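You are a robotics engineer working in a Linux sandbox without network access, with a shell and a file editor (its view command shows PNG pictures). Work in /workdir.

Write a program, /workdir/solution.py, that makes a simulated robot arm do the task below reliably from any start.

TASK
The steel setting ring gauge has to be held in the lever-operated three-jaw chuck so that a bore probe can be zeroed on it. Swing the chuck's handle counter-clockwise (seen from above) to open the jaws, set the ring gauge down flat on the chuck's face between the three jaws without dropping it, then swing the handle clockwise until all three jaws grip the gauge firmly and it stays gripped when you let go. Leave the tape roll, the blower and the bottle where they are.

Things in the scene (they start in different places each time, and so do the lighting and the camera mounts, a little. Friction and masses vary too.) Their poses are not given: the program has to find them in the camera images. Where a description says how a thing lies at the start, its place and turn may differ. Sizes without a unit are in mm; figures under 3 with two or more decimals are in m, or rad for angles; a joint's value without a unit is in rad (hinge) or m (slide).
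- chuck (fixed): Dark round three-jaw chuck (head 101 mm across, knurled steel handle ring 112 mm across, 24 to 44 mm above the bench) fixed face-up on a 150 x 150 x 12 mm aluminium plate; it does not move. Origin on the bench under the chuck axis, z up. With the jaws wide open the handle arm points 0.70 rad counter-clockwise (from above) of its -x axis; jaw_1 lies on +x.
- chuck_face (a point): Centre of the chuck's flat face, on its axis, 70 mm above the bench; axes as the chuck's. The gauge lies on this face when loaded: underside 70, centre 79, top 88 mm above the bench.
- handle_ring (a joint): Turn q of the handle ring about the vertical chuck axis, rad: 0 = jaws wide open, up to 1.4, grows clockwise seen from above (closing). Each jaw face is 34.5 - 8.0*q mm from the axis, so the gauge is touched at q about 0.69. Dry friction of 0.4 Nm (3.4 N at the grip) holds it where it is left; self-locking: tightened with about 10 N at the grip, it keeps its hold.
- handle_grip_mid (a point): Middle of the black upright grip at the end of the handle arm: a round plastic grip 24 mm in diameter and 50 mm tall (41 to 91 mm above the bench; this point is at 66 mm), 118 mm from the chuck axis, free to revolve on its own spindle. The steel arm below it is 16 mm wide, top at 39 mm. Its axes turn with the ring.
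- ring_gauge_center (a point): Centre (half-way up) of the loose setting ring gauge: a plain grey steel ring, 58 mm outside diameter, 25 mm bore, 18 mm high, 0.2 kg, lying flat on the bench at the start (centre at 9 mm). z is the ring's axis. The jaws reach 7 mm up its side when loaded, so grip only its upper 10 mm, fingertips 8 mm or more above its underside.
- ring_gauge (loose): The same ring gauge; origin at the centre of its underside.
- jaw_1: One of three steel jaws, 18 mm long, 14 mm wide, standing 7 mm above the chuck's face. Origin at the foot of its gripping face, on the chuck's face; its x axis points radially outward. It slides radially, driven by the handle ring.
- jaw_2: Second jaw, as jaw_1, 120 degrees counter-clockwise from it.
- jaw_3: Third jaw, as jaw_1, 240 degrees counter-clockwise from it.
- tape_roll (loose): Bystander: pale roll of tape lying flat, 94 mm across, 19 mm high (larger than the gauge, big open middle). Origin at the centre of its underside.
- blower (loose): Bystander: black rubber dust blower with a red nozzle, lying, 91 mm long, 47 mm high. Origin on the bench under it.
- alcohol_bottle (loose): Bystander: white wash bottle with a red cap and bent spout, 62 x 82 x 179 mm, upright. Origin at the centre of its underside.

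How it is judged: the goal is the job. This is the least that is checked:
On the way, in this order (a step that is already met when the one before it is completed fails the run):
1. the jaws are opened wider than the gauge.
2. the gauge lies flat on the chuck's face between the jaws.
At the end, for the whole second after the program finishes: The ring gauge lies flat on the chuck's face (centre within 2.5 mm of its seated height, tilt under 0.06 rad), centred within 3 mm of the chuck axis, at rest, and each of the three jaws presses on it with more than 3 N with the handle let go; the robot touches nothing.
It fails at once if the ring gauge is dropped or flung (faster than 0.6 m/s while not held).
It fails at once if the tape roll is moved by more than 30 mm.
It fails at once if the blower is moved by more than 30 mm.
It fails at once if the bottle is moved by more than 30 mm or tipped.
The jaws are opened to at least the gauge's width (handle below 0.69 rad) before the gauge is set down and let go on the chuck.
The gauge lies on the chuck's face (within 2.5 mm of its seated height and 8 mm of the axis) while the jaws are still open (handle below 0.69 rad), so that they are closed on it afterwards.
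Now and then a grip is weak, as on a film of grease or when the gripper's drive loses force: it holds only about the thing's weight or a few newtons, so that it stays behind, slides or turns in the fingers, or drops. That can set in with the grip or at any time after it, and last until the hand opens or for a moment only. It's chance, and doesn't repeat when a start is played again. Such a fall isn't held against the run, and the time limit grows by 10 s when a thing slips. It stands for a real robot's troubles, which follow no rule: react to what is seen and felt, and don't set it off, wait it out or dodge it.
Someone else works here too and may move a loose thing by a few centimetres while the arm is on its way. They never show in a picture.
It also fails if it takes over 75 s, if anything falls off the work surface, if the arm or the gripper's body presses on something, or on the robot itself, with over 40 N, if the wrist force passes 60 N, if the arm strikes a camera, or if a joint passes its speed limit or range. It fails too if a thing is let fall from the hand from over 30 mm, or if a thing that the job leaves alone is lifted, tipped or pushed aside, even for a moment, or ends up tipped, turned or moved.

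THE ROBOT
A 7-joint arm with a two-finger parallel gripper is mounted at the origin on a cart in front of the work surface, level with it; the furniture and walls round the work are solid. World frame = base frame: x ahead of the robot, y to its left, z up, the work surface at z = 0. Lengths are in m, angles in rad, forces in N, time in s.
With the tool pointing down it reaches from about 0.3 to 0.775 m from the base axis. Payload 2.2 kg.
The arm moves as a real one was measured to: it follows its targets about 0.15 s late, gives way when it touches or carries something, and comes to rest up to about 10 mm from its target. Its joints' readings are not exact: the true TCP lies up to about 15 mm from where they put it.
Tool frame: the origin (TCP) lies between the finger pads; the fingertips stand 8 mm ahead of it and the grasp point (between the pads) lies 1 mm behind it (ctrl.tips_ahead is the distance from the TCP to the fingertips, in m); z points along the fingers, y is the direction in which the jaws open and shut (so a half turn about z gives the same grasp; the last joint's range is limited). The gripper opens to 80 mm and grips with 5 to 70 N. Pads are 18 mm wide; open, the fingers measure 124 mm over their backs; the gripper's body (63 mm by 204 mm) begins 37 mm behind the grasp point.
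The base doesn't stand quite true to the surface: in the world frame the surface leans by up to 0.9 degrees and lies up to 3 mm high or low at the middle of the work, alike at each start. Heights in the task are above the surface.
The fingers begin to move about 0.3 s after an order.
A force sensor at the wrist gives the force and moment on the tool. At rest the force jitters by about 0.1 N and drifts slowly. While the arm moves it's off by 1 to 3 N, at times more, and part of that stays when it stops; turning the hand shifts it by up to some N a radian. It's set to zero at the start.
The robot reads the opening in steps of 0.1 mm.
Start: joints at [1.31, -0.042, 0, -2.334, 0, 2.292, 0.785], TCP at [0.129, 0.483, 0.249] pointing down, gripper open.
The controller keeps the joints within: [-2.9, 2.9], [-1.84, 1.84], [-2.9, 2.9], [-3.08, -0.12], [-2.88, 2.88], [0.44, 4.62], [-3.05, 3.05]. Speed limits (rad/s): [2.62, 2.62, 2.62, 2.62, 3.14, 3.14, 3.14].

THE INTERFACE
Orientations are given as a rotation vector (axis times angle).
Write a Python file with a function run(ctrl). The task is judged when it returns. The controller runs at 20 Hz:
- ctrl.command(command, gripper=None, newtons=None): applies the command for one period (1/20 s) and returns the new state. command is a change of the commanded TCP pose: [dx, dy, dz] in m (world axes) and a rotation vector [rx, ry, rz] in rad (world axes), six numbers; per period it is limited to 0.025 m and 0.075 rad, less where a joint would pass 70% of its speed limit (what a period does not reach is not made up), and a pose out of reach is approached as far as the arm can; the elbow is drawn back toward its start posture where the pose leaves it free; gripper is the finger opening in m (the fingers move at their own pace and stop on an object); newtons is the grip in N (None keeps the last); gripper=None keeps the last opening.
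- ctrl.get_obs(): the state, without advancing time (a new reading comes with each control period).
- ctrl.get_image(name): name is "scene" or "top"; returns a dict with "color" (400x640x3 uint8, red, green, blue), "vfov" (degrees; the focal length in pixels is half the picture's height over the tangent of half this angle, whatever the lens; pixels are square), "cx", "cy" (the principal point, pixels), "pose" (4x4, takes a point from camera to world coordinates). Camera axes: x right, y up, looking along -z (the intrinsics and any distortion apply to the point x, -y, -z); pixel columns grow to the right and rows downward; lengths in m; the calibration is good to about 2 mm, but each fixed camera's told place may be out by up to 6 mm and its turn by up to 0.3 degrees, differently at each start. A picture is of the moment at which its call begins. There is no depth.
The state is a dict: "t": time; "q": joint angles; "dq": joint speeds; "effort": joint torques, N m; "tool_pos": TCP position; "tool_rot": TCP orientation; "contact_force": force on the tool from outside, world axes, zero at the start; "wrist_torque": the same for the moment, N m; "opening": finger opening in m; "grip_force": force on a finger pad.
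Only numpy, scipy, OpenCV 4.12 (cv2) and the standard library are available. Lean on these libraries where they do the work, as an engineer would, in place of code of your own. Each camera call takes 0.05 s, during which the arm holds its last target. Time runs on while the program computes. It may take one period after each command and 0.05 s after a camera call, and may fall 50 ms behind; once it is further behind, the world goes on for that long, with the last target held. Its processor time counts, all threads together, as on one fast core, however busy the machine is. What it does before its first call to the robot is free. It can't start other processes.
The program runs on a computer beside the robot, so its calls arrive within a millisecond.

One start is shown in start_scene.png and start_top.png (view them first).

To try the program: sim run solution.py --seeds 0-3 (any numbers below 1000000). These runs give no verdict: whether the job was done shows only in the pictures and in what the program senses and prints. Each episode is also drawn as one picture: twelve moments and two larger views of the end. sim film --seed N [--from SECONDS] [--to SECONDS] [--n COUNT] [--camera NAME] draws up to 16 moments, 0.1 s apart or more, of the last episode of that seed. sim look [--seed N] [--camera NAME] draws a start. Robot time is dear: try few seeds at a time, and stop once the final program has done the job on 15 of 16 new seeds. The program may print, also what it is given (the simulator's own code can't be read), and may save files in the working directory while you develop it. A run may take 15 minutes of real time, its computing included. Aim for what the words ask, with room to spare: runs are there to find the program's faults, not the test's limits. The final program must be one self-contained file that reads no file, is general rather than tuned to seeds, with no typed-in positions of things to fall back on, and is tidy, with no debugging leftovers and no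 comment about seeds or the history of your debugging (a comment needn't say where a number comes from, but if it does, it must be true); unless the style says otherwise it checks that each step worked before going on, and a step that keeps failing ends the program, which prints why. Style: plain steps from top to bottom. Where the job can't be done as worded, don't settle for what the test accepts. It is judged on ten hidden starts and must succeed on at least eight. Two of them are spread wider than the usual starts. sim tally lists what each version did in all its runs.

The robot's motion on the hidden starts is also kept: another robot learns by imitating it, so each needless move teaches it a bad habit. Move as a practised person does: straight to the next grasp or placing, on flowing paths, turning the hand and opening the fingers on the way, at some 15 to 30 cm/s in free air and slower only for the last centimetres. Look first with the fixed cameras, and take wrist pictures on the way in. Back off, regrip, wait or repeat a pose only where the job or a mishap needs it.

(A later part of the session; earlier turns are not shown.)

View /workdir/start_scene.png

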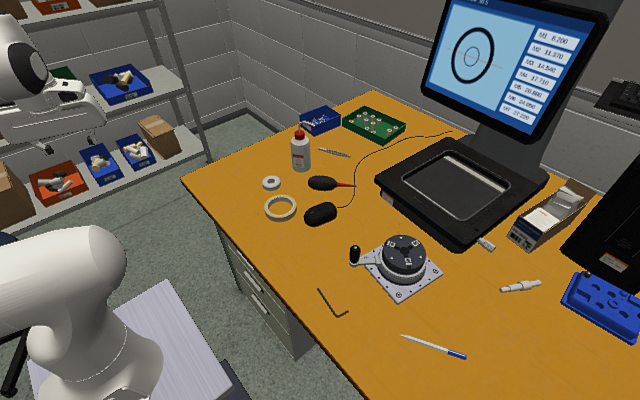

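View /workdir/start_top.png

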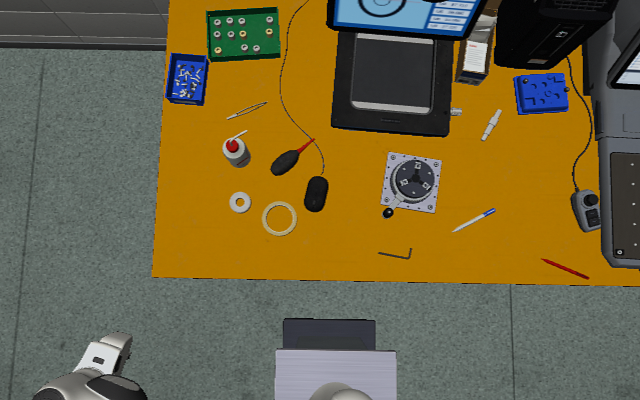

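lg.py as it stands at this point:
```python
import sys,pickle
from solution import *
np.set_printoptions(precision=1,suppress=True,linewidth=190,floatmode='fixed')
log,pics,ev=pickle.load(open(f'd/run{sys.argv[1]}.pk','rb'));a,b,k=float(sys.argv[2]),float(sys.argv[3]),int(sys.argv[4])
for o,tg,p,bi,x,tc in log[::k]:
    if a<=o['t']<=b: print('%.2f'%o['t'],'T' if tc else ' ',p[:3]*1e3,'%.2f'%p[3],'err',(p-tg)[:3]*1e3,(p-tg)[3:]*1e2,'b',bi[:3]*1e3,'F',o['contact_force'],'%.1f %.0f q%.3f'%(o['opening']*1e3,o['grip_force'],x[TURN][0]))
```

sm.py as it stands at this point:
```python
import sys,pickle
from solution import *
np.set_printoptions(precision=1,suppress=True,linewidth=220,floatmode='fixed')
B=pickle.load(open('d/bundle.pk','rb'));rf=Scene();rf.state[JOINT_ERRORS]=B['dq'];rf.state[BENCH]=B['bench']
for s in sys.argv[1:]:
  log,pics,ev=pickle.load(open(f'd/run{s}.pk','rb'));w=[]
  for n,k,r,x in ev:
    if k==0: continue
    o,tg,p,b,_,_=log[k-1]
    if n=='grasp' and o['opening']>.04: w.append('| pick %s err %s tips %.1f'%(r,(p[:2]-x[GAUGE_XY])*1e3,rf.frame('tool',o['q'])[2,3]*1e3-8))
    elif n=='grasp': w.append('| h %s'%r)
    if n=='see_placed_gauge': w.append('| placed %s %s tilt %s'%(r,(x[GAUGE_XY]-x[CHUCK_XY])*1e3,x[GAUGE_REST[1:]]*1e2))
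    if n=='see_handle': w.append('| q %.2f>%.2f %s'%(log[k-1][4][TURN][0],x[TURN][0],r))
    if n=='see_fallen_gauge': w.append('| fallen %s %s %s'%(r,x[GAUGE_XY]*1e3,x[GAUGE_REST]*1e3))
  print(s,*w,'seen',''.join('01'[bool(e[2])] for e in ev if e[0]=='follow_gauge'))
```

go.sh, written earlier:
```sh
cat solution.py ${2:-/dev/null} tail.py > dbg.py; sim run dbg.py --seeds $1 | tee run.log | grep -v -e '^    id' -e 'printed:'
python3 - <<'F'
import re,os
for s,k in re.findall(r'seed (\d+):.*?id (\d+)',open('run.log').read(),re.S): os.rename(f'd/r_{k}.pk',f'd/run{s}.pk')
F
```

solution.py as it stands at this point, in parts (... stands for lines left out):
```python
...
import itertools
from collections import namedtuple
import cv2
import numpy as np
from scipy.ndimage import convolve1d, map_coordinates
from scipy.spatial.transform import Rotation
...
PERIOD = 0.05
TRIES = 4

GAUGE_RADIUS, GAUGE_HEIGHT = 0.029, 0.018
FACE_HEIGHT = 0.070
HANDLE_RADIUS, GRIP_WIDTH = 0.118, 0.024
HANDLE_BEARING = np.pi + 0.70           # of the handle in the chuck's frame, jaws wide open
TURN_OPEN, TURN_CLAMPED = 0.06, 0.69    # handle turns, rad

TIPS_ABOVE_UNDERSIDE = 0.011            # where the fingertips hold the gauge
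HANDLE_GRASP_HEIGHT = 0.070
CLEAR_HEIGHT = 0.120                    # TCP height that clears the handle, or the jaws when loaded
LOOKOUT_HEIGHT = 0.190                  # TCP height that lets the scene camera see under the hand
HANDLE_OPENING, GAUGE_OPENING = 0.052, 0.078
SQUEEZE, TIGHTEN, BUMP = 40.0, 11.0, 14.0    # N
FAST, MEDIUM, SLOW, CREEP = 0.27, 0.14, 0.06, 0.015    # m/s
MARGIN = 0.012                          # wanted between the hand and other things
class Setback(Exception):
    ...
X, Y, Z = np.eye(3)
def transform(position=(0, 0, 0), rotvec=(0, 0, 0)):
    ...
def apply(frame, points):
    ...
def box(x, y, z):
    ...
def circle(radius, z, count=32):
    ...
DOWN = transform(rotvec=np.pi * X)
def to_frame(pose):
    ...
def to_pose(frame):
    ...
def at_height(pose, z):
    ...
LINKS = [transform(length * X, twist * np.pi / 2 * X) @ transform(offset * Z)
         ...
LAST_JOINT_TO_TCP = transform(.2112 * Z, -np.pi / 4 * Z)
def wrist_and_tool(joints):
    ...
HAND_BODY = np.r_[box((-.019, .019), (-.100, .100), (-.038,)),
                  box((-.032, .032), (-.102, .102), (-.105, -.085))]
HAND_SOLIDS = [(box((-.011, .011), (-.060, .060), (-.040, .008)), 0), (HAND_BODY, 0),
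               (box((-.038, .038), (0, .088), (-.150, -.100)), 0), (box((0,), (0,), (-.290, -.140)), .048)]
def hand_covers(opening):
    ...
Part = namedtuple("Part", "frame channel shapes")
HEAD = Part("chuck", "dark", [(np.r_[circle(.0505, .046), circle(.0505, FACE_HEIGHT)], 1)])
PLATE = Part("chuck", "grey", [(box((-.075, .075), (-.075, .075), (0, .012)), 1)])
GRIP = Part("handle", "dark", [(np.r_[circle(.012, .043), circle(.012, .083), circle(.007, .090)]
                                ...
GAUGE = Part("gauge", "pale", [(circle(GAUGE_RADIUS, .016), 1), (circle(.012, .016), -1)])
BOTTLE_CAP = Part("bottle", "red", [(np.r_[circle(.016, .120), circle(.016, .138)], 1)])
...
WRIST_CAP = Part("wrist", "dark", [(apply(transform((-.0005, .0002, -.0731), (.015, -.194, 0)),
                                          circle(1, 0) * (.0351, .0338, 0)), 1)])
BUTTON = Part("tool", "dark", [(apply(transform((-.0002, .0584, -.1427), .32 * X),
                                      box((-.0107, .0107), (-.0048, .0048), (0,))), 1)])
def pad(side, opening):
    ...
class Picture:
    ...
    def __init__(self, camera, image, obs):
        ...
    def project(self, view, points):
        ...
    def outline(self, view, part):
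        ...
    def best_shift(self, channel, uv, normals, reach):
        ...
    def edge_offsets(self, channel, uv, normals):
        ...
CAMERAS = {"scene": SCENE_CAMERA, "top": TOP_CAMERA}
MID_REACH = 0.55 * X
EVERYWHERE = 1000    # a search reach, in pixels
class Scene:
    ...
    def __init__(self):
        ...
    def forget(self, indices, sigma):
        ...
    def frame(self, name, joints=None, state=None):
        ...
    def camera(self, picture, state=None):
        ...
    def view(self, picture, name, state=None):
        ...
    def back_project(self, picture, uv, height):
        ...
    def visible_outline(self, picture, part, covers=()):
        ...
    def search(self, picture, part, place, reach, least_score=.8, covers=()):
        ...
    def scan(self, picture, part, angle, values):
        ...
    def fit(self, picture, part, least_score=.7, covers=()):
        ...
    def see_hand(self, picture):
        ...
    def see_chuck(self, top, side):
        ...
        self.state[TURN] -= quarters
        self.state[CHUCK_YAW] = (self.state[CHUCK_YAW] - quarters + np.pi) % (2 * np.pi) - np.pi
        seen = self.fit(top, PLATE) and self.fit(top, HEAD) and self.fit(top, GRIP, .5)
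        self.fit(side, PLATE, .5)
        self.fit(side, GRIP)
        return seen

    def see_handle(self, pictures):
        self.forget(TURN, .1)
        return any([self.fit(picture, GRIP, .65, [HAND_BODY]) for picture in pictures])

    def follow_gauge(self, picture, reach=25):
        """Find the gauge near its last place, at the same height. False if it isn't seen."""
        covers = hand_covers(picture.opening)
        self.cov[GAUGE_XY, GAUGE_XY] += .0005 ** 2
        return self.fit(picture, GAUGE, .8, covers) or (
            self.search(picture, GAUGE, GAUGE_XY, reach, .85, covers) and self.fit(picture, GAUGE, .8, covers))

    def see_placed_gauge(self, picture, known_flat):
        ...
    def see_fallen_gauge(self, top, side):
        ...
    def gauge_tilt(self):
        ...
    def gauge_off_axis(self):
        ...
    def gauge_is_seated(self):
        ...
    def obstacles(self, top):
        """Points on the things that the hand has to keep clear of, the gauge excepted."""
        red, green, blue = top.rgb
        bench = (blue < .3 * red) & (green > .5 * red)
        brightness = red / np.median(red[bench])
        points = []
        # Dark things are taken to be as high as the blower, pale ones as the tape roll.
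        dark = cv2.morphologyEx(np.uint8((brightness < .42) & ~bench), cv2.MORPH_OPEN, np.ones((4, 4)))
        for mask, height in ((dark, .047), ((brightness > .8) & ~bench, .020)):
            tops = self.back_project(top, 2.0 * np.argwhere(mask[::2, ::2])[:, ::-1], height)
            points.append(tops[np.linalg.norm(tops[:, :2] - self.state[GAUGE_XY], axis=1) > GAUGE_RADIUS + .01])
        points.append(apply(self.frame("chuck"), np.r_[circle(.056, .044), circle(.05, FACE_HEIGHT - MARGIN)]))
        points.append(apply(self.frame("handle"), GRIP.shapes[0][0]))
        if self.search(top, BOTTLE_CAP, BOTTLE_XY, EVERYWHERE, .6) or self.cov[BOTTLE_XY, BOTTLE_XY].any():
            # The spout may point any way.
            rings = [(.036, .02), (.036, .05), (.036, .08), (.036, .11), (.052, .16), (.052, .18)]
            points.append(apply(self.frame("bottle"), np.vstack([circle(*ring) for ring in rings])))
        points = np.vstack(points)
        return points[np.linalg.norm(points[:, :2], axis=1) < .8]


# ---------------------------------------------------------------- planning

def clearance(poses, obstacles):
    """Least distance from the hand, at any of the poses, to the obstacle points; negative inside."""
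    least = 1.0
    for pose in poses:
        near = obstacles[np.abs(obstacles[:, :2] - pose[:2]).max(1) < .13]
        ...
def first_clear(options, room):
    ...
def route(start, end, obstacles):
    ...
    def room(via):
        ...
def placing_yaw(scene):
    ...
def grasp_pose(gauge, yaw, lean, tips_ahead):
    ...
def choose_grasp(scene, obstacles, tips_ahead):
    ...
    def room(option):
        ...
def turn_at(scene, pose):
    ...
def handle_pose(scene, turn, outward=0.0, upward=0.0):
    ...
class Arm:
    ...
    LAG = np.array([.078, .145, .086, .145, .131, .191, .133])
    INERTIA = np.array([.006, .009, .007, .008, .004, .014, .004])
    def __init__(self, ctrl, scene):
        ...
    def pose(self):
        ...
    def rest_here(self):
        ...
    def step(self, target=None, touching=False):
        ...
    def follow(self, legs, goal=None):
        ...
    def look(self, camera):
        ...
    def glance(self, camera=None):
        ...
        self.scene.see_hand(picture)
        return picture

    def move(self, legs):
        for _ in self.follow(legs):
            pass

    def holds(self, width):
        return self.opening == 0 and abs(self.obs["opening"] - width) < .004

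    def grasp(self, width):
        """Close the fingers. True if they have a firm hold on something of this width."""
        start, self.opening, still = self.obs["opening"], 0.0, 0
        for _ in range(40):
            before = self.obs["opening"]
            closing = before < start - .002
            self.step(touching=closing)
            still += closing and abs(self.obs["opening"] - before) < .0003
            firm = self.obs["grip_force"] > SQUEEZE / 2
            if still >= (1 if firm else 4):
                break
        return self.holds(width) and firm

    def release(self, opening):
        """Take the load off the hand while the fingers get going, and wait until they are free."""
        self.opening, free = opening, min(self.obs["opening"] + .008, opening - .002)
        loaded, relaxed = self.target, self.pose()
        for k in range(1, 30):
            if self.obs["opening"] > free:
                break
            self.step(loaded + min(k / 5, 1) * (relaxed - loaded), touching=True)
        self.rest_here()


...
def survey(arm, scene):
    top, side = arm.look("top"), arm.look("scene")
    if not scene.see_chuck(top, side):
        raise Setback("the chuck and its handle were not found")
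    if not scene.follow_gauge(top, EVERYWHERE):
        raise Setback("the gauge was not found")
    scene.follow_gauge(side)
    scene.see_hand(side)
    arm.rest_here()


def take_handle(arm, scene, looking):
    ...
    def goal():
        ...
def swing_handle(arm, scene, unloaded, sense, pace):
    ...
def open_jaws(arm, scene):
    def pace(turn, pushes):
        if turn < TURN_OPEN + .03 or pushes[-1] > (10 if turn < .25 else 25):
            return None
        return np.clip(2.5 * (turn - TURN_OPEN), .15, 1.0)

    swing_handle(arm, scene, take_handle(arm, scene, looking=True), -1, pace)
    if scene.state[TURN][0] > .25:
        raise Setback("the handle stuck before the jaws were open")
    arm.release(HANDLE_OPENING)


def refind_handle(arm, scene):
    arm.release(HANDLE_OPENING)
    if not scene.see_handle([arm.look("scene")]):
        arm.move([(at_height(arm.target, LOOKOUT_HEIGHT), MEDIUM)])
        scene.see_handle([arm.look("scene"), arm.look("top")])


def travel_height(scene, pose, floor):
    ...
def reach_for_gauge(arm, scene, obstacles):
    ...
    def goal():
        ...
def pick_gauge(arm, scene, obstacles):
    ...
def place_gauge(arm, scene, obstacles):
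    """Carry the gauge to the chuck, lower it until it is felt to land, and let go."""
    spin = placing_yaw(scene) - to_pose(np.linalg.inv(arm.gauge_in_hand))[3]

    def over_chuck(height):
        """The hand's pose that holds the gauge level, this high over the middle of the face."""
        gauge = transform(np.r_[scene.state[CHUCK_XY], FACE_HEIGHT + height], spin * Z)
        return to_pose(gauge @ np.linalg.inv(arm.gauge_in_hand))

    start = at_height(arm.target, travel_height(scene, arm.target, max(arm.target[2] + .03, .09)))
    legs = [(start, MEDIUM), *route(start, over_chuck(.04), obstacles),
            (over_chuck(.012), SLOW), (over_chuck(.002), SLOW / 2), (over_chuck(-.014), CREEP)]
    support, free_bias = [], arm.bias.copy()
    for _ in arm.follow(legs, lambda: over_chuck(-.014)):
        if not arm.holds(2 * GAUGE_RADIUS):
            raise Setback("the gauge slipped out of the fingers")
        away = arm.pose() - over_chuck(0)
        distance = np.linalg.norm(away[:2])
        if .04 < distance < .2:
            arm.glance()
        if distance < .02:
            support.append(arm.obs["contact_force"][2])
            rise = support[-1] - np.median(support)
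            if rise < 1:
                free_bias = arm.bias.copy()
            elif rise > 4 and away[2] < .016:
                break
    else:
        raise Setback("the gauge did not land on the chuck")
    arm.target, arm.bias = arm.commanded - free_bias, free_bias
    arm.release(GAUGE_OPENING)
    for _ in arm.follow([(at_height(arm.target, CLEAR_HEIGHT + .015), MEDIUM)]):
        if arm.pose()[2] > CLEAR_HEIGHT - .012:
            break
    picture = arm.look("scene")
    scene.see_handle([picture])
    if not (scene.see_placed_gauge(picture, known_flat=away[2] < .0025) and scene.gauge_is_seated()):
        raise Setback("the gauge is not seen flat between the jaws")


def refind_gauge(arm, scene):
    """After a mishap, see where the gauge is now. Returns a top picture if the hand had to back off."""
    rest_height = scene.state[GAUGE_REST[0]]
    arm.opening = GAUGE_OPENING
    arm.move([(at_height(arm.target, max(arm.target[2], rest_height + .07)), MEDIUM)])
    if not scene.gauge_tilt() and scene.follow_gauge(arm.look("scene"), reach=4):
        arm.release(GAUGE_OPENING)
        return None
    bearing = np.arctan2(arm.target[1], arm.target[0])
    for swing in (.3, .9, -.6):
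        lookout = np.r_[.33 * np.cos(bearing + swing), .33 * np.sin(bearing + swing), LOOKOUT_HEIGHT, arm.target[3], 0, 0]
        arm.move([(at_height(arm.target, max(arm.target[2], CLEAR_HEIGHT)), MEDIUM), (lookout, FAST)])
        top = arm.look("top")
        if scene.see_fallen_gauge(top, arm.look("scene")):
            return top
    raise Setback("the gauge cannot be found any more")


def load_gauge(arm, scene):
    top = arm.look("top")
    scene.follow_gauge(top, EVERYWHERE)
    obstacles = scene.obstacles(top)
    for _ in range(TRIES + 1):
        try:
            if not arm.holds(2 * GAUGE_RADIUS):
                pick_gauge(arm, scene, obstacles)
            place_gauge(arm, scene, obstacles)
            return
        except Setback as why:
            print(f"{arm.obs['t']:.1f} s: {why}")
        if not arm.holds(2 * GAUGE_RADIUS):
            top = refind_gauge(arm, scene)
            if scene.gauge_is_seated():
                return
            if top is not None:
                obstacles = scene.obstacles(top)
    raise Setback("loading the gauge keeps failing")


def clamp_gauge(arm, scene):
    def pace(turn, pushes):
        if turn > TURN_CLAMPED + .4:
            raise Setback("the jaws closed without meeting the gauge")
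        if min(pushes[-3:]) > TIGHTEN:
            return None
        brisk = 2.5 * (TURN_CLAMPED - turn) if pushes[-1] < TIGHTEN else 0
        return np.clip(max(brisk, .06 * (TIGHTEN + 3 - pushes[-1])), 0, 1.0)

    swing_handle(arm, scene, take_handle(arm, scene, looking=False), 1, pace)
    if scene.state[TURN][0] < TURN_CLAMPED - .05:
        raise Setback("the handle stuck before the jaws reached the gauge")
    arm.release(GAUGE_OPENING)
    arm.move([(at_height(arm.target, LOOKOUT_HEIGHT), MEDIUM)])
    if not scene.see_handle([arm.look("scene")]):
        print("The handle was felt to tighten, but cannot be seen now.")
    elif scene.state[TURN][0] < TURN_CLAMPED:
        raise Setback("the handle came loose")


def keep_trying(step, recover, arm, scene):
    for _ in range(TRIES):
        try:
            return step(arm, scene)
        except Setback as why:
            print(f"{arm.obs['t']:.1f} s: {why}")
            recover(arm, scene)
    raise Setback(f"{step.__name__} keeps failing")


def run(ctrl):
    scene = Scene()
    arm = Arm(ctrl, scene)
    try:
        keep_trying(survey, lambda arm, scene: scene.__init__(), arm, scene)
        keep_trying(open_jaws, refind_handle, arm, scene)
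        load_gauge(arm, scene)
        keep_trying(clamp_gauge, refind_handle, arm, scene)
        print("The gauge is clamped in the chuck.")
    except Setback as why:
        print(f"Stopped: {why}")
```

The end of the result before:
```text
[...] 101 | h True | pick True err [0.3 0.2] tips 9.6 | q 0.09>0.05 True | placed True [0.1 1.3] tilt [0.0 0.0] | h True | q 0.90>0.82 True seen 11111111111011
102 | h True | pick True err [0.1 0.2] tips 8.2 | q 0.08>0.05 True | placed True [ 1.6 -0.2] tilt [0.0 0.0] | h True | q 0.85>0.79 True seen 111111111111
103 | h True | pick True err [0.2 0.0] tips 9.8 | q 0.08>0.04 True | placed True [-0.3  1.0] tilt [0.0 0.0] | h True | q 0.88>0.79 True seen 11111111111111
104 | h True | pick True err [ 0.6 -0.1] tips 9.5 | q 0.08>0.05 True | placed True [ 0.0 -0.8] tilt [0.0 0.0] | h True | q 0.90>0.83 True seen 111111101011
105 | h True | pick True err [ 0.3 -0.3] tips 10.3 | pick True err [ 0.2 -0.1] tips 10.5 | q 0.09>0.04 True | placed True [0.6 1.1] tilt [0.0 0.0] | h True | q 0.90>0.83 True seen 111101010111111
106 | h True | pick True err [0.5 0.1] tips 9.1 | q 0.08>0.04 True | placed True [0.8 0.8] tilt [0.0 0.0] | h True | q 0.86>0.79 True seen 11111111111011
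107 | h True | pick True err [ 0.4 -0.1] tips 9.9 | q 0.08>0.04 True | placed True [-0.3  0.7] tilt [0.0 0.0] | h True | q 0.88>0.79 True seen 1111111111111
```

```bash
cd /workdir; python3 lg.py 105 8.8 13 2 | cut -c1-150; sim film --seed 105 --from 8.5 --to 13 --n 16; sim film --seed 22 --from 6 --to 15 --n 16 --camera top
```

```text
8.82   [462.1 193.6  20.3] 1.06 err [-0.0 -0.8  1.3] [ 0.6  0.8 -0.4] b [9.5 0.9 2.1] F [ 0.4 -0.2  0.4] 78.0 0 q0.085
8.92   [462.3 193.5  19.9] 1.06 err [ 0.2 -0.9  0.9] [ 0.6  0.8 -0.5] b [9.2 1.0 1.7] F [ 0.3  0.2 -0.0] 78.0 0 q0.085
9.02   [462.5 193.7  19.8] 1.06 err [ 0.4 -0.8  0.8] [ 0.6  0.7 -0.6] b [9.0 1.2 1.5] F [0.2 0.1 0.2] 78.0 0 q0.085
9.12 T [462.5 193.7  19.4] 1.06 err [ 0.3 -0.7  0.4] [ 0.5  0.6 -0.6] b [9.0 1.4 1.6] F [-0.1 -0.3 -0.0] 71.8 0 q0.085
9.22 T [462.4 194.0  19.1] 1.05 err [ 0.3 -0.5  0.1] [ 0.0  0.5 -0.4] b [9.0 1.4 1.6] F [-0.1 -0.0 -0.1] 62.3 0 q0.085
9.32 T [462.4 194.1  19.0] 1.05 err [ 0.3 -0.3 -0.0] [-0.4  0.4 -0.3] b [9.0 1.4 1.6] F [ 0.2 -0.2  0.4] 56.1 40 q0.085
9.42   [462.5 194.2  19.0] 1.05 err [ 0.0  0.0 -0.1] [-0.1 -0.0  0.0] b [8.6 1.7 1.6] F [-0.3 -0.3  2.3] 56.1 40 q0.085
9.52   [462.5 194.3  19.0] 1.04 err [ 0.1  0.2 -1.4] [-0.5 -0.0 -0.0] b [8.4 1.7 1.7] F [ 0.5 -0.5  0.9] 56.6 13 q0.085
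9.62   [462.6 194.4  19.0] 1.04 err [ 0.1  0.2 -6.2] [-0.7 -0.0 -0.0] b [8.3 1.5 2.7] F [ 0.1 -0.6  0.7] 56.8 11 q0.085
9.72   [462.9 194.8  19.2] 1.04 err [  0.5   0.6 -15.2] [-0.8 -0.1 -0.0] b [7.4 0.7 5.7] F [-0.5 -0.0  0.6] 56.8 11 q0.085
9.82   [464.8 196.2  22.0] 1.04 err [  2.3   2.0 -25.1] [-0.7 -0.7 -0.3] b [ 4.3 -1.0  7.7] F [-1.8  0.2 -0.1] 56.2 11 q0.085
9.92   [469.3 198.3  32.3] 1.04 err [  6.8   4.2 -28.5] [-0.4 -1.9 -1.2] b [-0.2 -2.1  6.5] F [ 1.0 -1.0 -1.0] 43.0 0 q0.085
10.02   [471.5 197.2  47.3] 1.04 err [  9.0   3.1 -22.6] [-0.2 -1.6 -1.4] b [ 0.1 -0.2  5.9] F [ 2.2 -0.4 -0.7] 23.0 0 q0.085
10.12   [469.8 195.3  61.7] 1.05 err [  7.3   1.3 -10.0] [-0.1 -1.4 -1.4] b [-1.8 -0.6  3.8] F [ 0.6 -0.1  1.8] 4.7 0 q0.085
10.22   [465.9 194.9  70.1] 1.05 err [ 3.5  0.8 -0.8] [ 0.0 -1.4 -1.4] b [0.6 0.1 5.2] F [0.0 0.0 1.2] 3.8 0 q0.085
10.32   [461.5 194.6  70.3] 1.05 err [-1.0  0.4 -0.3] [ 0.1 -0.7 -0.7] b [ 1.6 -0.2  7.9] F [0.5 0.1 0.0] 12.5 0 q0.085
10.42   [460.6 194.7  69.8] 1.05 err [-1.8  0.5 -0.6] [ 0.1 -0.7 -0.5] b [ 1.4 -0.5  7.5] F [0.5 0.2 0.2] 22.4 0 q0.085
10.52   [460.4 194.6  69.7] 1.05 err [-2.0  0.4 -0.4] [ 0.1 -0.7 -0.3] b [ 2.9 -0.4  8.0] F [ 0.2 -0.1  0.3] 32.3 0 q0.085
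10.67   [460.4 194.5  69.8] 1.05 err [0.1 0.0 0.1] [-0.0  0.0  0.0] b [ 4.3 -0.8  8.1] F [ 0.1 -0.0 -0.4] 47.3 0 q0.085
10.82   [461.2 194.8  70.3] 1.05 err [-0.5  0.6  1.0] [-0.1 -0.1 -0.1] b [ 4.1 -0.9  7.8] F [ 0.4 -0.1 -0.2] 62.3 0 q0.085
10.92   [461.3 194.5  70.3] 1.05 err [-1.8  0.5  4.6] [-0.2 -0.1 -0.2] b [ 4.5 -0.6  7.1] F [ 0.2 -0.2 -0.1] 72.3 0 q0.085
11.07   [461.6 193.2  69.6] 1.05 err [-3.2 -0.6 16.7] [-0.2 -0.0 -0.3] b [5.6 0.1 5.8] F [0.2 0.3 0.2] 77.8 0 q0.085
11.17   [460.5 192.2  65.8] 1.05 err [-4.6 -1.5 23.1] [-0.1  0.5  0.1] b [9.0 1.2 4.1] F [0.9 0.8 1.2] 78.0 0 q0.085
11.27   [459.0 191.5  56.0] 1.05 err [-6.2 -2.3 21.5] [-0.1  1.6  1.1] b [10.3  1.3  4.7] F [-1.0  0.2  1.2] 78.0 0 q0.085
11.42   [462.6 193.1  39.0] 1.05 err [-2.6 -0.7 13.5] [-0.2  1.2  1.1] b [9.4 0.8 5.3] F [-0.2  1.5  0.5] 78.0 0 q0.086
11.52   [464.0 193.3  30.5] 1.05 err [-1.3 -0.5  8.9] [-0.2  1.2  1.2] b [9.8 1.0 5.6] F [ 0.5  0.8 -0.7] 78.0 0 q0.086
11.62   [464.5 193.3  25.1] 1.05 err [-0.8 -0.4  5.5] [-0.2  0.9  0.9] b [9.2 0.6 4.6] F [0.3 0.2 0.3] 78.0 0 q0.086
11.72   [464.8 193.5  22.4] 1.05 err [-0.5 -0.2  3.4] [-0.1  0.7  0.6] b [9.7 0.8 3.8] F [ 0.1  0.2 -0.2] 78.0 0 q0.086
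11.82   [464.8 193.6  21.3] 1.05 err [-0.5 -0.1  2.3] [-0.1  0.7  0.5] b [9.4 0.7 2.7] F [ 0.1  0.4 -0.2] 78.0 0 q0.086
11.92   [465.3 193.7  20.8] 1.05 err [-0.0  0.0  1.8] [0.0 0.5 0.2] b [9.1 0.6 2.1] F [0.5 0.0 0.1] 78.0 0 q0.086
12.02   [465.4 193.6  20.2] 1.05 err [ 0.0 -0.2  1.2] [0.1 0.4 0.1] b [9.3 0.9 2.2] F [ 0.4  0.4 -0.5] 78.0 0 q0.086
12.12   [465.5 193.5  19.5] 1.05 err [ 0.1 -0.2  0.5] [0.1 0.4 0.0] b [8.8 0.8 2.0] F [ 0.3  0.2 -0.2] 75.8 0 q0.086
12.22 T [465.6 193.6  19.2] 1.05 err [ 0.3 -0.2  0.2] [ 0.1  0.3 -0.1] b [8.8 0.8 2.0] F [ 0.3 -0.0  0.0] 67.2 0 q0.086
12.32 T [465.5 193.6  19.1] 1.05 err [ 0.2 -0.1  0.1] [ 0.1  0.3 -0.0] b [8.8 0.8 2.0] F [ 2.1 -1.1 -0.8] 57.4 2 q0.086
12.42 T [465.6 193.6  19.1] 1.05 err [ 0.2 -0.1  0.1] [ 0.1  0.2 -0.0] b [8.8 0.8 2.0] F [-0.0 -0.0  0.3] 56.0 40 q0.086
12.52   [465.6 193.6  19.1] 1.05 err [-0.0 -0.0 -0.5] [-0.0  0.0  0.0] b [8.5 0.9 1.9] F [-0.1 -0.2  0.8] 56.0 40 q0.086
12.62   [465.6 193.6  19.1] 1.05 err [-0.0 -0.0 -3.3] [0.0 0.0 0.0] b [8.6 0.9 2.4] F [-0.5 -0.3  1.6] 56.0 40 q0.086
12.72   [465.6 193.6  19.1] 1.05 err [  0.0   0.0 -10.2] [ 0.0 -0.0  0.0] b [8.5 0.9 4.4] F [-1.9 -0.9  2.4] 56.0 40 q0.086
12.82   [466.3 194.0  19.6] 1.05 err [  0.8   0.4 -20.9] [ 0.0 -0.2 -0.0] b [6.8 0.2 8.5] F [-0.2 -0.2 -3.2] 56.0 40 q0.086
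12.92   [469.6 195.4  24.6] 1.05 err [  4.1   1.8 -29.5] [ 0.0 -1.0 -0.6] b [ 1.7 -1.8  9.8] F [-0.3 -0.8 -3.5] 56.0 40 q0.086
picture: /workdir/pics/part_0_105.png
picture: /workdir/pics/part_1_22.png
```

View /workdir/pics/part_0_105.png

View /workdir/pics/part_1_22.png

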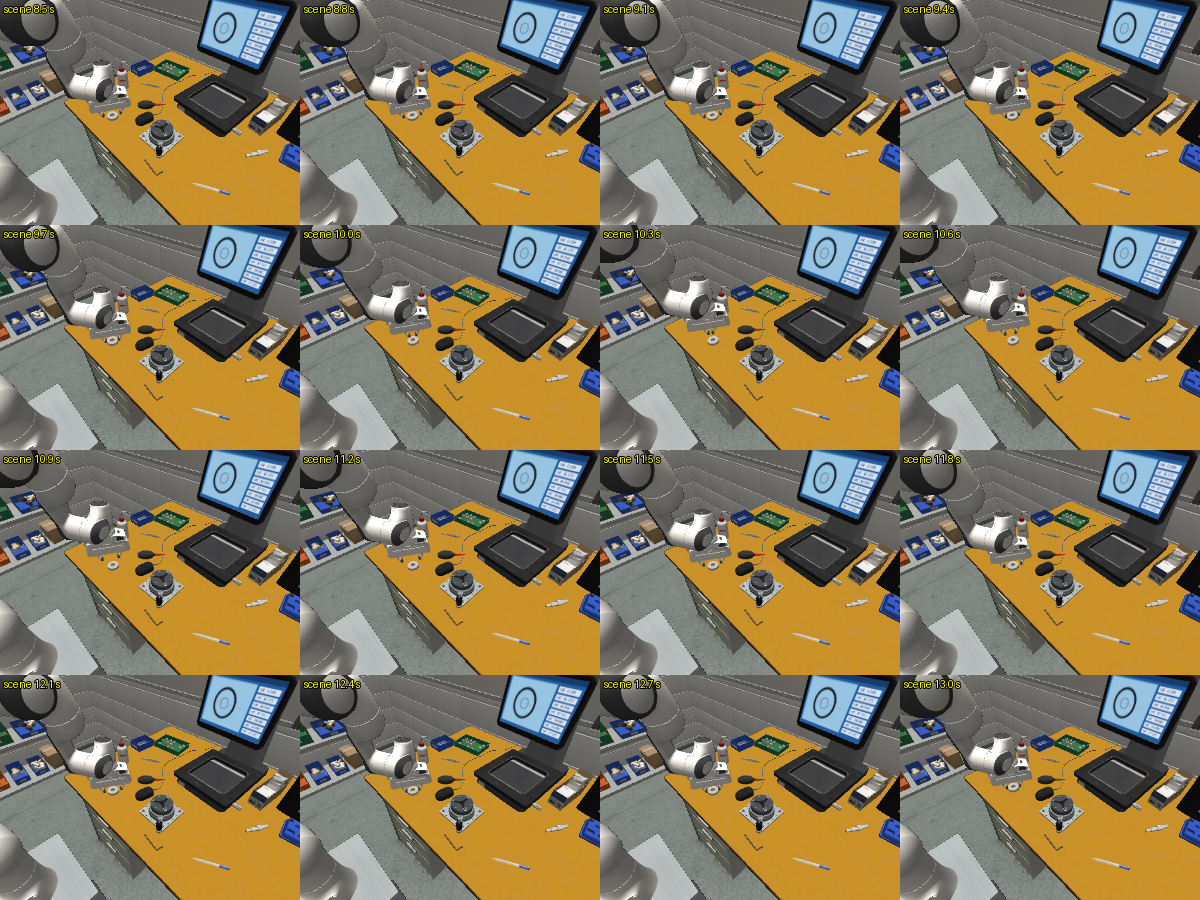

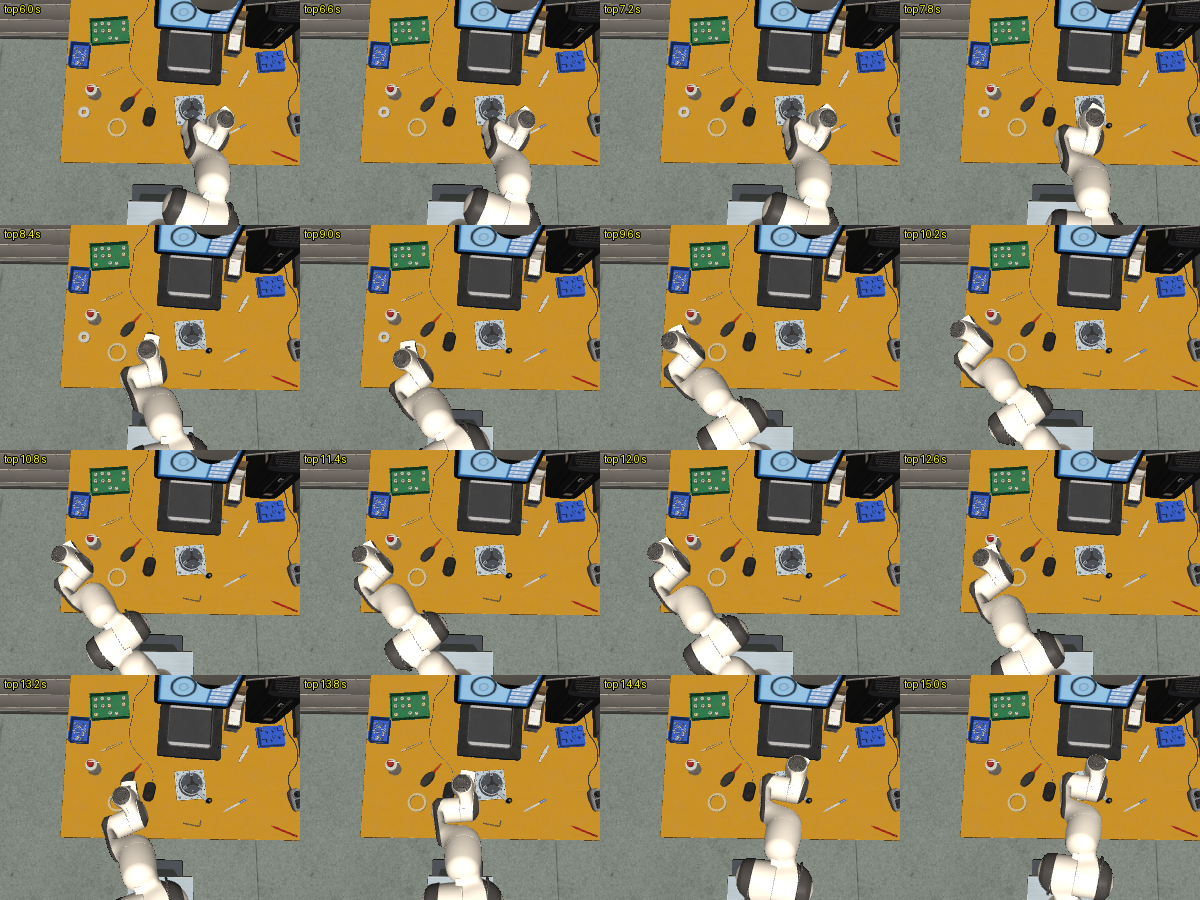

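```bash
cd /workdir; python3 - <<'E'
s=open('solution.py').read()
def rep(a,b):
    global s
    assert a in s,a
    s=s.replace(a,b)
rep("TIPS_ABOVE_UNDERSIDE = 0.011 ","TIPS_ABOVE_UNDERSIDE = 0.0115")
a=s.index("        if self.search(top, BOTTLE_CAP");b=s.index("# ---------------------------------------------------------------- planning")
s=s[:a]+'''        # The bottle's body, and a disc for its spout, which may point any way.
        self.search(top, BOTTLE_CAP, BOTTLE_XY, 25, .7)
        rings = [(.038, .02), (.038, .05), (.038, .08), (.038, .11), (.053, .16), (.053, .18)]
        points.append(apply(self.frame("bottle"), np.vstack([circle(*ring) for ring in rings])))
        points = np.vstack(points)
        return points[np.linalg.norm(points[:, :2], axis=1) < .9]


'''+s[b:]
rep("""    scene.follow_gauge(side)
""","""    if not scene.search(top, BOTTLE_CAP, BOTTLE_XY, EVERYWHERE, .5):
        raise Setback("the bottle, which the hand has to steer round, was not found")
    scene.follow_gauge(side)
""")
rep("""        return self.fit(picture, GAUGE, .8, covers) or (
            self.search(picture, GAUGE, GAUGE_XY, reach, .85, covers) and self.fit(picture, GAUGE, .8, covers))
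""",'''        if self.fit(picture, GAUGE, .8, covers):
            return True
        return self.search(picture, GAUGE, GAUGE_XY, reach, .8, covers) and self.fit(picture, GAUGE, .75, covers)

    def gauge_is_gone(self, picture):
        """True if the gauge's place is in view and shows next to nothing of it."""
        outline = self.visible_outline(picture, GAUGE, hand_covers(picture.opening))
        return outline is not None and picture.best_shift(GAUGE.channel, *outline[1:], 1)[1] < .4
''')
rep("""            if picture and not scene.follow_gauge(picture) and distance < .02 \\
                    and scene.visible_outline(picture, GAUGE, hand_covers(picture.opening)):
""","""            if picture and not scene.follow_gauge(picture) and distance < .02 and scene.gauge_is_gone(picture):
""")
rep("""            if self.obs["opening"] > free:""","""            if k > 5 and self.obs["opening"] > free:""")
rep("""    def holds(self, width):
        return self.opening == 0 and abs(self.obs["opening"] - width) < .004""","""    def holds(self, width, tolerance=.01):
        return self.opening == 0 and abs(self.obs["opening"] - width) < tolerance""")
rep("return self.holds(width) and firm","return self.holds(width, .004) and firm")
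rep("""    arm.release(HANDLE_OPENING)
    if not scene.see_handle([arm.look("scene")]):
        arm.move([(at_height(arm.target, LOOKOUT_HEIGHT), MEDIUM)])
        scene.see_handle([arm.look("scene"), arm.look("top")])
""",'''    """After a mishap, let go, and look for the handle unless it was felt between the fingers."""
    felt = arm.holds(GRIP_WIDTH, .004)
    arm.release(HANDLE_OPENING)
    if felt:
        scene.state[TURN] = turn_at(scene, arm.pose())
    elif not scene.see_handle(arm.look("scene")):
        arm.move([(at_height(arm.target, LOOKOUT_HEIGHT), MEDIUM)])
        scene.see_handle(arm.look("scene"))
''')
rep("""    def see_handle(self, pictures):
        self.forget(TURN, .1)
        return any([self.fit(picture, GRIP, .65, [HAND_BODY]) for picture in pictures])""","""    def see_handle(self, picture):
        self.forget(TURN, .1)
        return self.fit(picture, GRIP, .65, [HAND_BODY])""")
rep("scene.see_handle([picture])","scene.see_handle(picture)");rep('scene.see_handle([arm.look("scene")])','scene.see_handle(arm.look("scene"))')
a=s.index("def refind_gauge");b=s.index("def load_gauge")
s=s[:a]+'''def refind_gauge(arm, scene, obstacles):
    """After a mishap, see where the gauge is now, backing off if need be. Returns the obstacles round it."""
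    arm.opening = GAUGE_OPENING
    arm.move([(at_height(arm.target, max(arm.target[2], scene.state[GAUGE_REST[0]] + .07)), MEDIUM)])
    if scene.gauge_tilt() == 0 and scene.follow_gauge(arm.look("scene"), reach=4):
        return obstacles
    for bearing in np.clip(np.arctan2(arm.target[1], arm.target[0]) + np.array([.3, .9]), 0, 1.3):
        start = at_height(arm.target, max(arm.target[2], CLEAR_HEIGHT))
        lookout = np.r_[.33 * np.cos(bearing), .33 * np.sin(bearing), LOOKOUT_HEIGHT, start[3], 0, 0]
        arm.move([(start, MEDIUM), *route(start, lookout, obstacles)])
        top = arm.look("top")
        if scene.see_fallen_gauge(top, arm.look("scene")):
            return scene.obstacles(top)
    raise Setback("the gauge cannot be found any more")


'''+s[b:]
rep("""            top = refind_gauge(arm, scene)
            if scene.gauge_is_seated():
                return
            if top is not None:
                obstacles = scene.obstacles(top)
""","""            obstacles = refind_gauge(arm, scene, obstacles)
            if scene.gauge_is_seated():
                return
""")
rep("""    legs = [(start, MEDIUM), *route(start, over_chuck(.04), obstacles),
""","""    legs = [(at_height(arm.target, arm.target[2] + .01), SLOW), (start, MEDIUM),
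            *route(start, over_chuck(.04), obstacles),
""")
rep("def keep_trying(step, recover, arm, scene):","def keep_trying(step, arm, scene, recover=None):")
rep("            recover(arm, scene)","            if recover:\n                recover(arm, scene)")
rep("keep_trying(survey, lambda arm, scene: scene.__init__(), arm, scene)","keep_trying(survey, arm, scene)")
rep("keep_trying(open_jaws, refind_handle, arm, scene)","keep_trying(open_jaws, arm, scene, refind_handle)")
rep("keep_trying(clamp_gauge, refind_handle, arm, scene)","keep_trying(clamp_gauge, arm, scene, refind_handle)")
open('solution.py','w').write(s)
E
cat > off3.py <<'E'
from solution import *
import pickle
q0=np.array([1.30989,-.04242,0,-2.33644,0,2.29235,.78542]);R={}
for s in range(24):
    d=pickle.load(open(f'd/i{s}.pk','rb'));o=dict(q=q0,opening=.0805)
    for n,part in(('head',HEAD),('gauge',GAUGE),('bottle',BOTTLE_CAP)):
        top=Picture('top',d['top'],o);sc=Scene();_,uv,nn=sc.visible_outline(top,part);sh,a=top.best_shift(part.channel,uv,nn,1000)
        c=(uv.mean(0)+sh).astype(int);top.gradients[part.channel][c[1]-25:c[1]+25,c[0]-25:c[0]+25]=0
        R.setdefault(n,[]).append((a,top.best_shift(part.channel,uv,nn,1000)[1]))
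for n,v in R.items(): print(n,'true min %.2f rival max %.2f'%(np.min(v,0)[0],np.max(v,0)[1]))
E
python3 off3.py
cat > inj.py <<'E'


_DROP=[.30,.17,.085,.02]
_step0=Arm.step;_st=dict(n=0,mode=None)
def _inj(self,target=None,touching=False):
    sc=self.scene
    if _st['mode'] is None and self.gauge_in_hand is not None: _st['mode']=_DROP[int(self.obs['t']*1000+sc.state[GAUGE_XY][0]*1e3)%1+__MODE__]
    if _st['mode'] and _st['n']==0 and self.holds(.058) and np.linalg.norm(self.pose()[:2]-sc.state[CHUCK_XY])<_st['mode']+.08*(_st['mode']>.05)+.04:
        _st['n']=1;print('inject',self.obs['t'],self.pose()[:3])
    if 0<_st['n']<4:
        _st['n']+=1;keep=self.opening;self.opening=.064;_step0(self,target,touching);self.opening=keep
    else: _step0(self,target,touching)
Arm.step=_inj
E
for m in 0 1 2 3; do sed "s/__MODE__/$m/" inj.py > inj_m.py; s=$((m==0?1:m==1?6:m==2?2:4)); sh go.sh $s inj_m.py; python3 sm.py $s; done
```

```text
head true min 0.91 rival max 0.46
gauge true min 0.98 rival max 0.86
bottle true min 0.89 rival max 0.78
seed 1: ran (18.0 s, 0.1 s of it while the program computed)
  peaks (forces smoothed over 0.04 s; joint_speed as a share of its limit): {'wrist_N': 8.17, 'joint_speed': 0.33}
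    inject 12.55 [0.497489   0.20161331 0.09764436]
    13.2 s: the gauge slipped out of the fingers
    Stopped: the gauge cannot be found any more
seed 1 drawn, picture: /workdir/pics/film_48_1.png
1 run
1 | h True | pick True err [0.4 0.1] tips 10.4 | fallen False [462.4 337.1] [0.0 0.0 0.0] | fallen False [462.4 337.1] [0.0 0.0 0.0] seen 111111111111110
seed 6: ran (28.9 s, 0.1 s of it while the program computed)
  peaks (forces smoothed over 0.04 s; joint_speed as a share of its limit): {'wrist_N': 14.12, 'joint_speed': 0.59}
    inject 12.2 [0.48424803 0.1966529  0.10335659]
    12.9 s: the gauge slipped out of the fingers
    The gauge is clamped in the chuck.
seed 6 drawn, picture: /workdir/pics/film_49_6.png
1 run
6 | h True | pick True err [0.3 0.3] tips 10.0 | fallen True [493.8  81.4] [   6.3  -87.7 -229.5] | pick True err [-2.6  1.1] tips 15.6 | q 0.08>0.05 True | placed True [-0.0 -0.9] tilt [0.0 0.0] | h True | q 0.86>0.79 True seen 11110111010110111111
seed 2: ran (31.29 s, 0.09 s of it while the program computed)
  peaks (forces smoothed over 0.04 s; joint_speed as a share of its limit): {'wrist_N': 12.87, 'joint_speed': 0.41}; upsets: ['ring_gauge was moved 19 mm at 8.7 s']
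    inject 13.7917 [0.54885634 0.04224111 0.11494674]
    14.5 s: the gauge slipped out of the fingers
    The gauge is clamped in the chuck.
seed 2 drawn, picture: /workdir/pics/film_50_2.png
1 run
2 | h True | pick True err [ 0.5 -0.7] tips 8.9 | fallen True [458.4 -50.2] [0.0 0.0 0.0] | pick True err [ 0.1 -0.5] tips 9.6 | q 0.07>0.05 True | placed True [0.8 0.3] tilt [0.0 0.0] | h True | q 0.86>0.79 True seen 111011101010011101111111
seed 4: ran (33.6 s, 0.1 s of it while the program computed)
  peaks (forces smoothed over 0.04 s; joint_speed as a share of its limit): {'wrist_N': 17.25, 'joint_speed': 0.42}
    inject 12.7 [ 0.54199632 -0.08682815  0.1288546 ]
    13.4 s: the gauge slipped out of the fingers
    19.2 s: the gauge slipped out of the fingers
    23.6 s: the hand bumped into something
    The gauge is clamped in the chuck.
seed 4 drawn, picture: /workdir/pics/film_51_4.png
1 run
4 | h True | pick True err [0.3 0.2] tips 10.4 | fallen True [ 558.9 -145.3] [70.0  0.0  0.0] | pick True err [0.4 0.2] tips 80.8 | pick True err [-0.1 -0.4] tips 80.6 | q 0.08>0.05 True | placed True [-0.5 -0.1] tilt [0.0 0.0] | h True | q 0.86>0.78 True seen 11110101010101111111111
```

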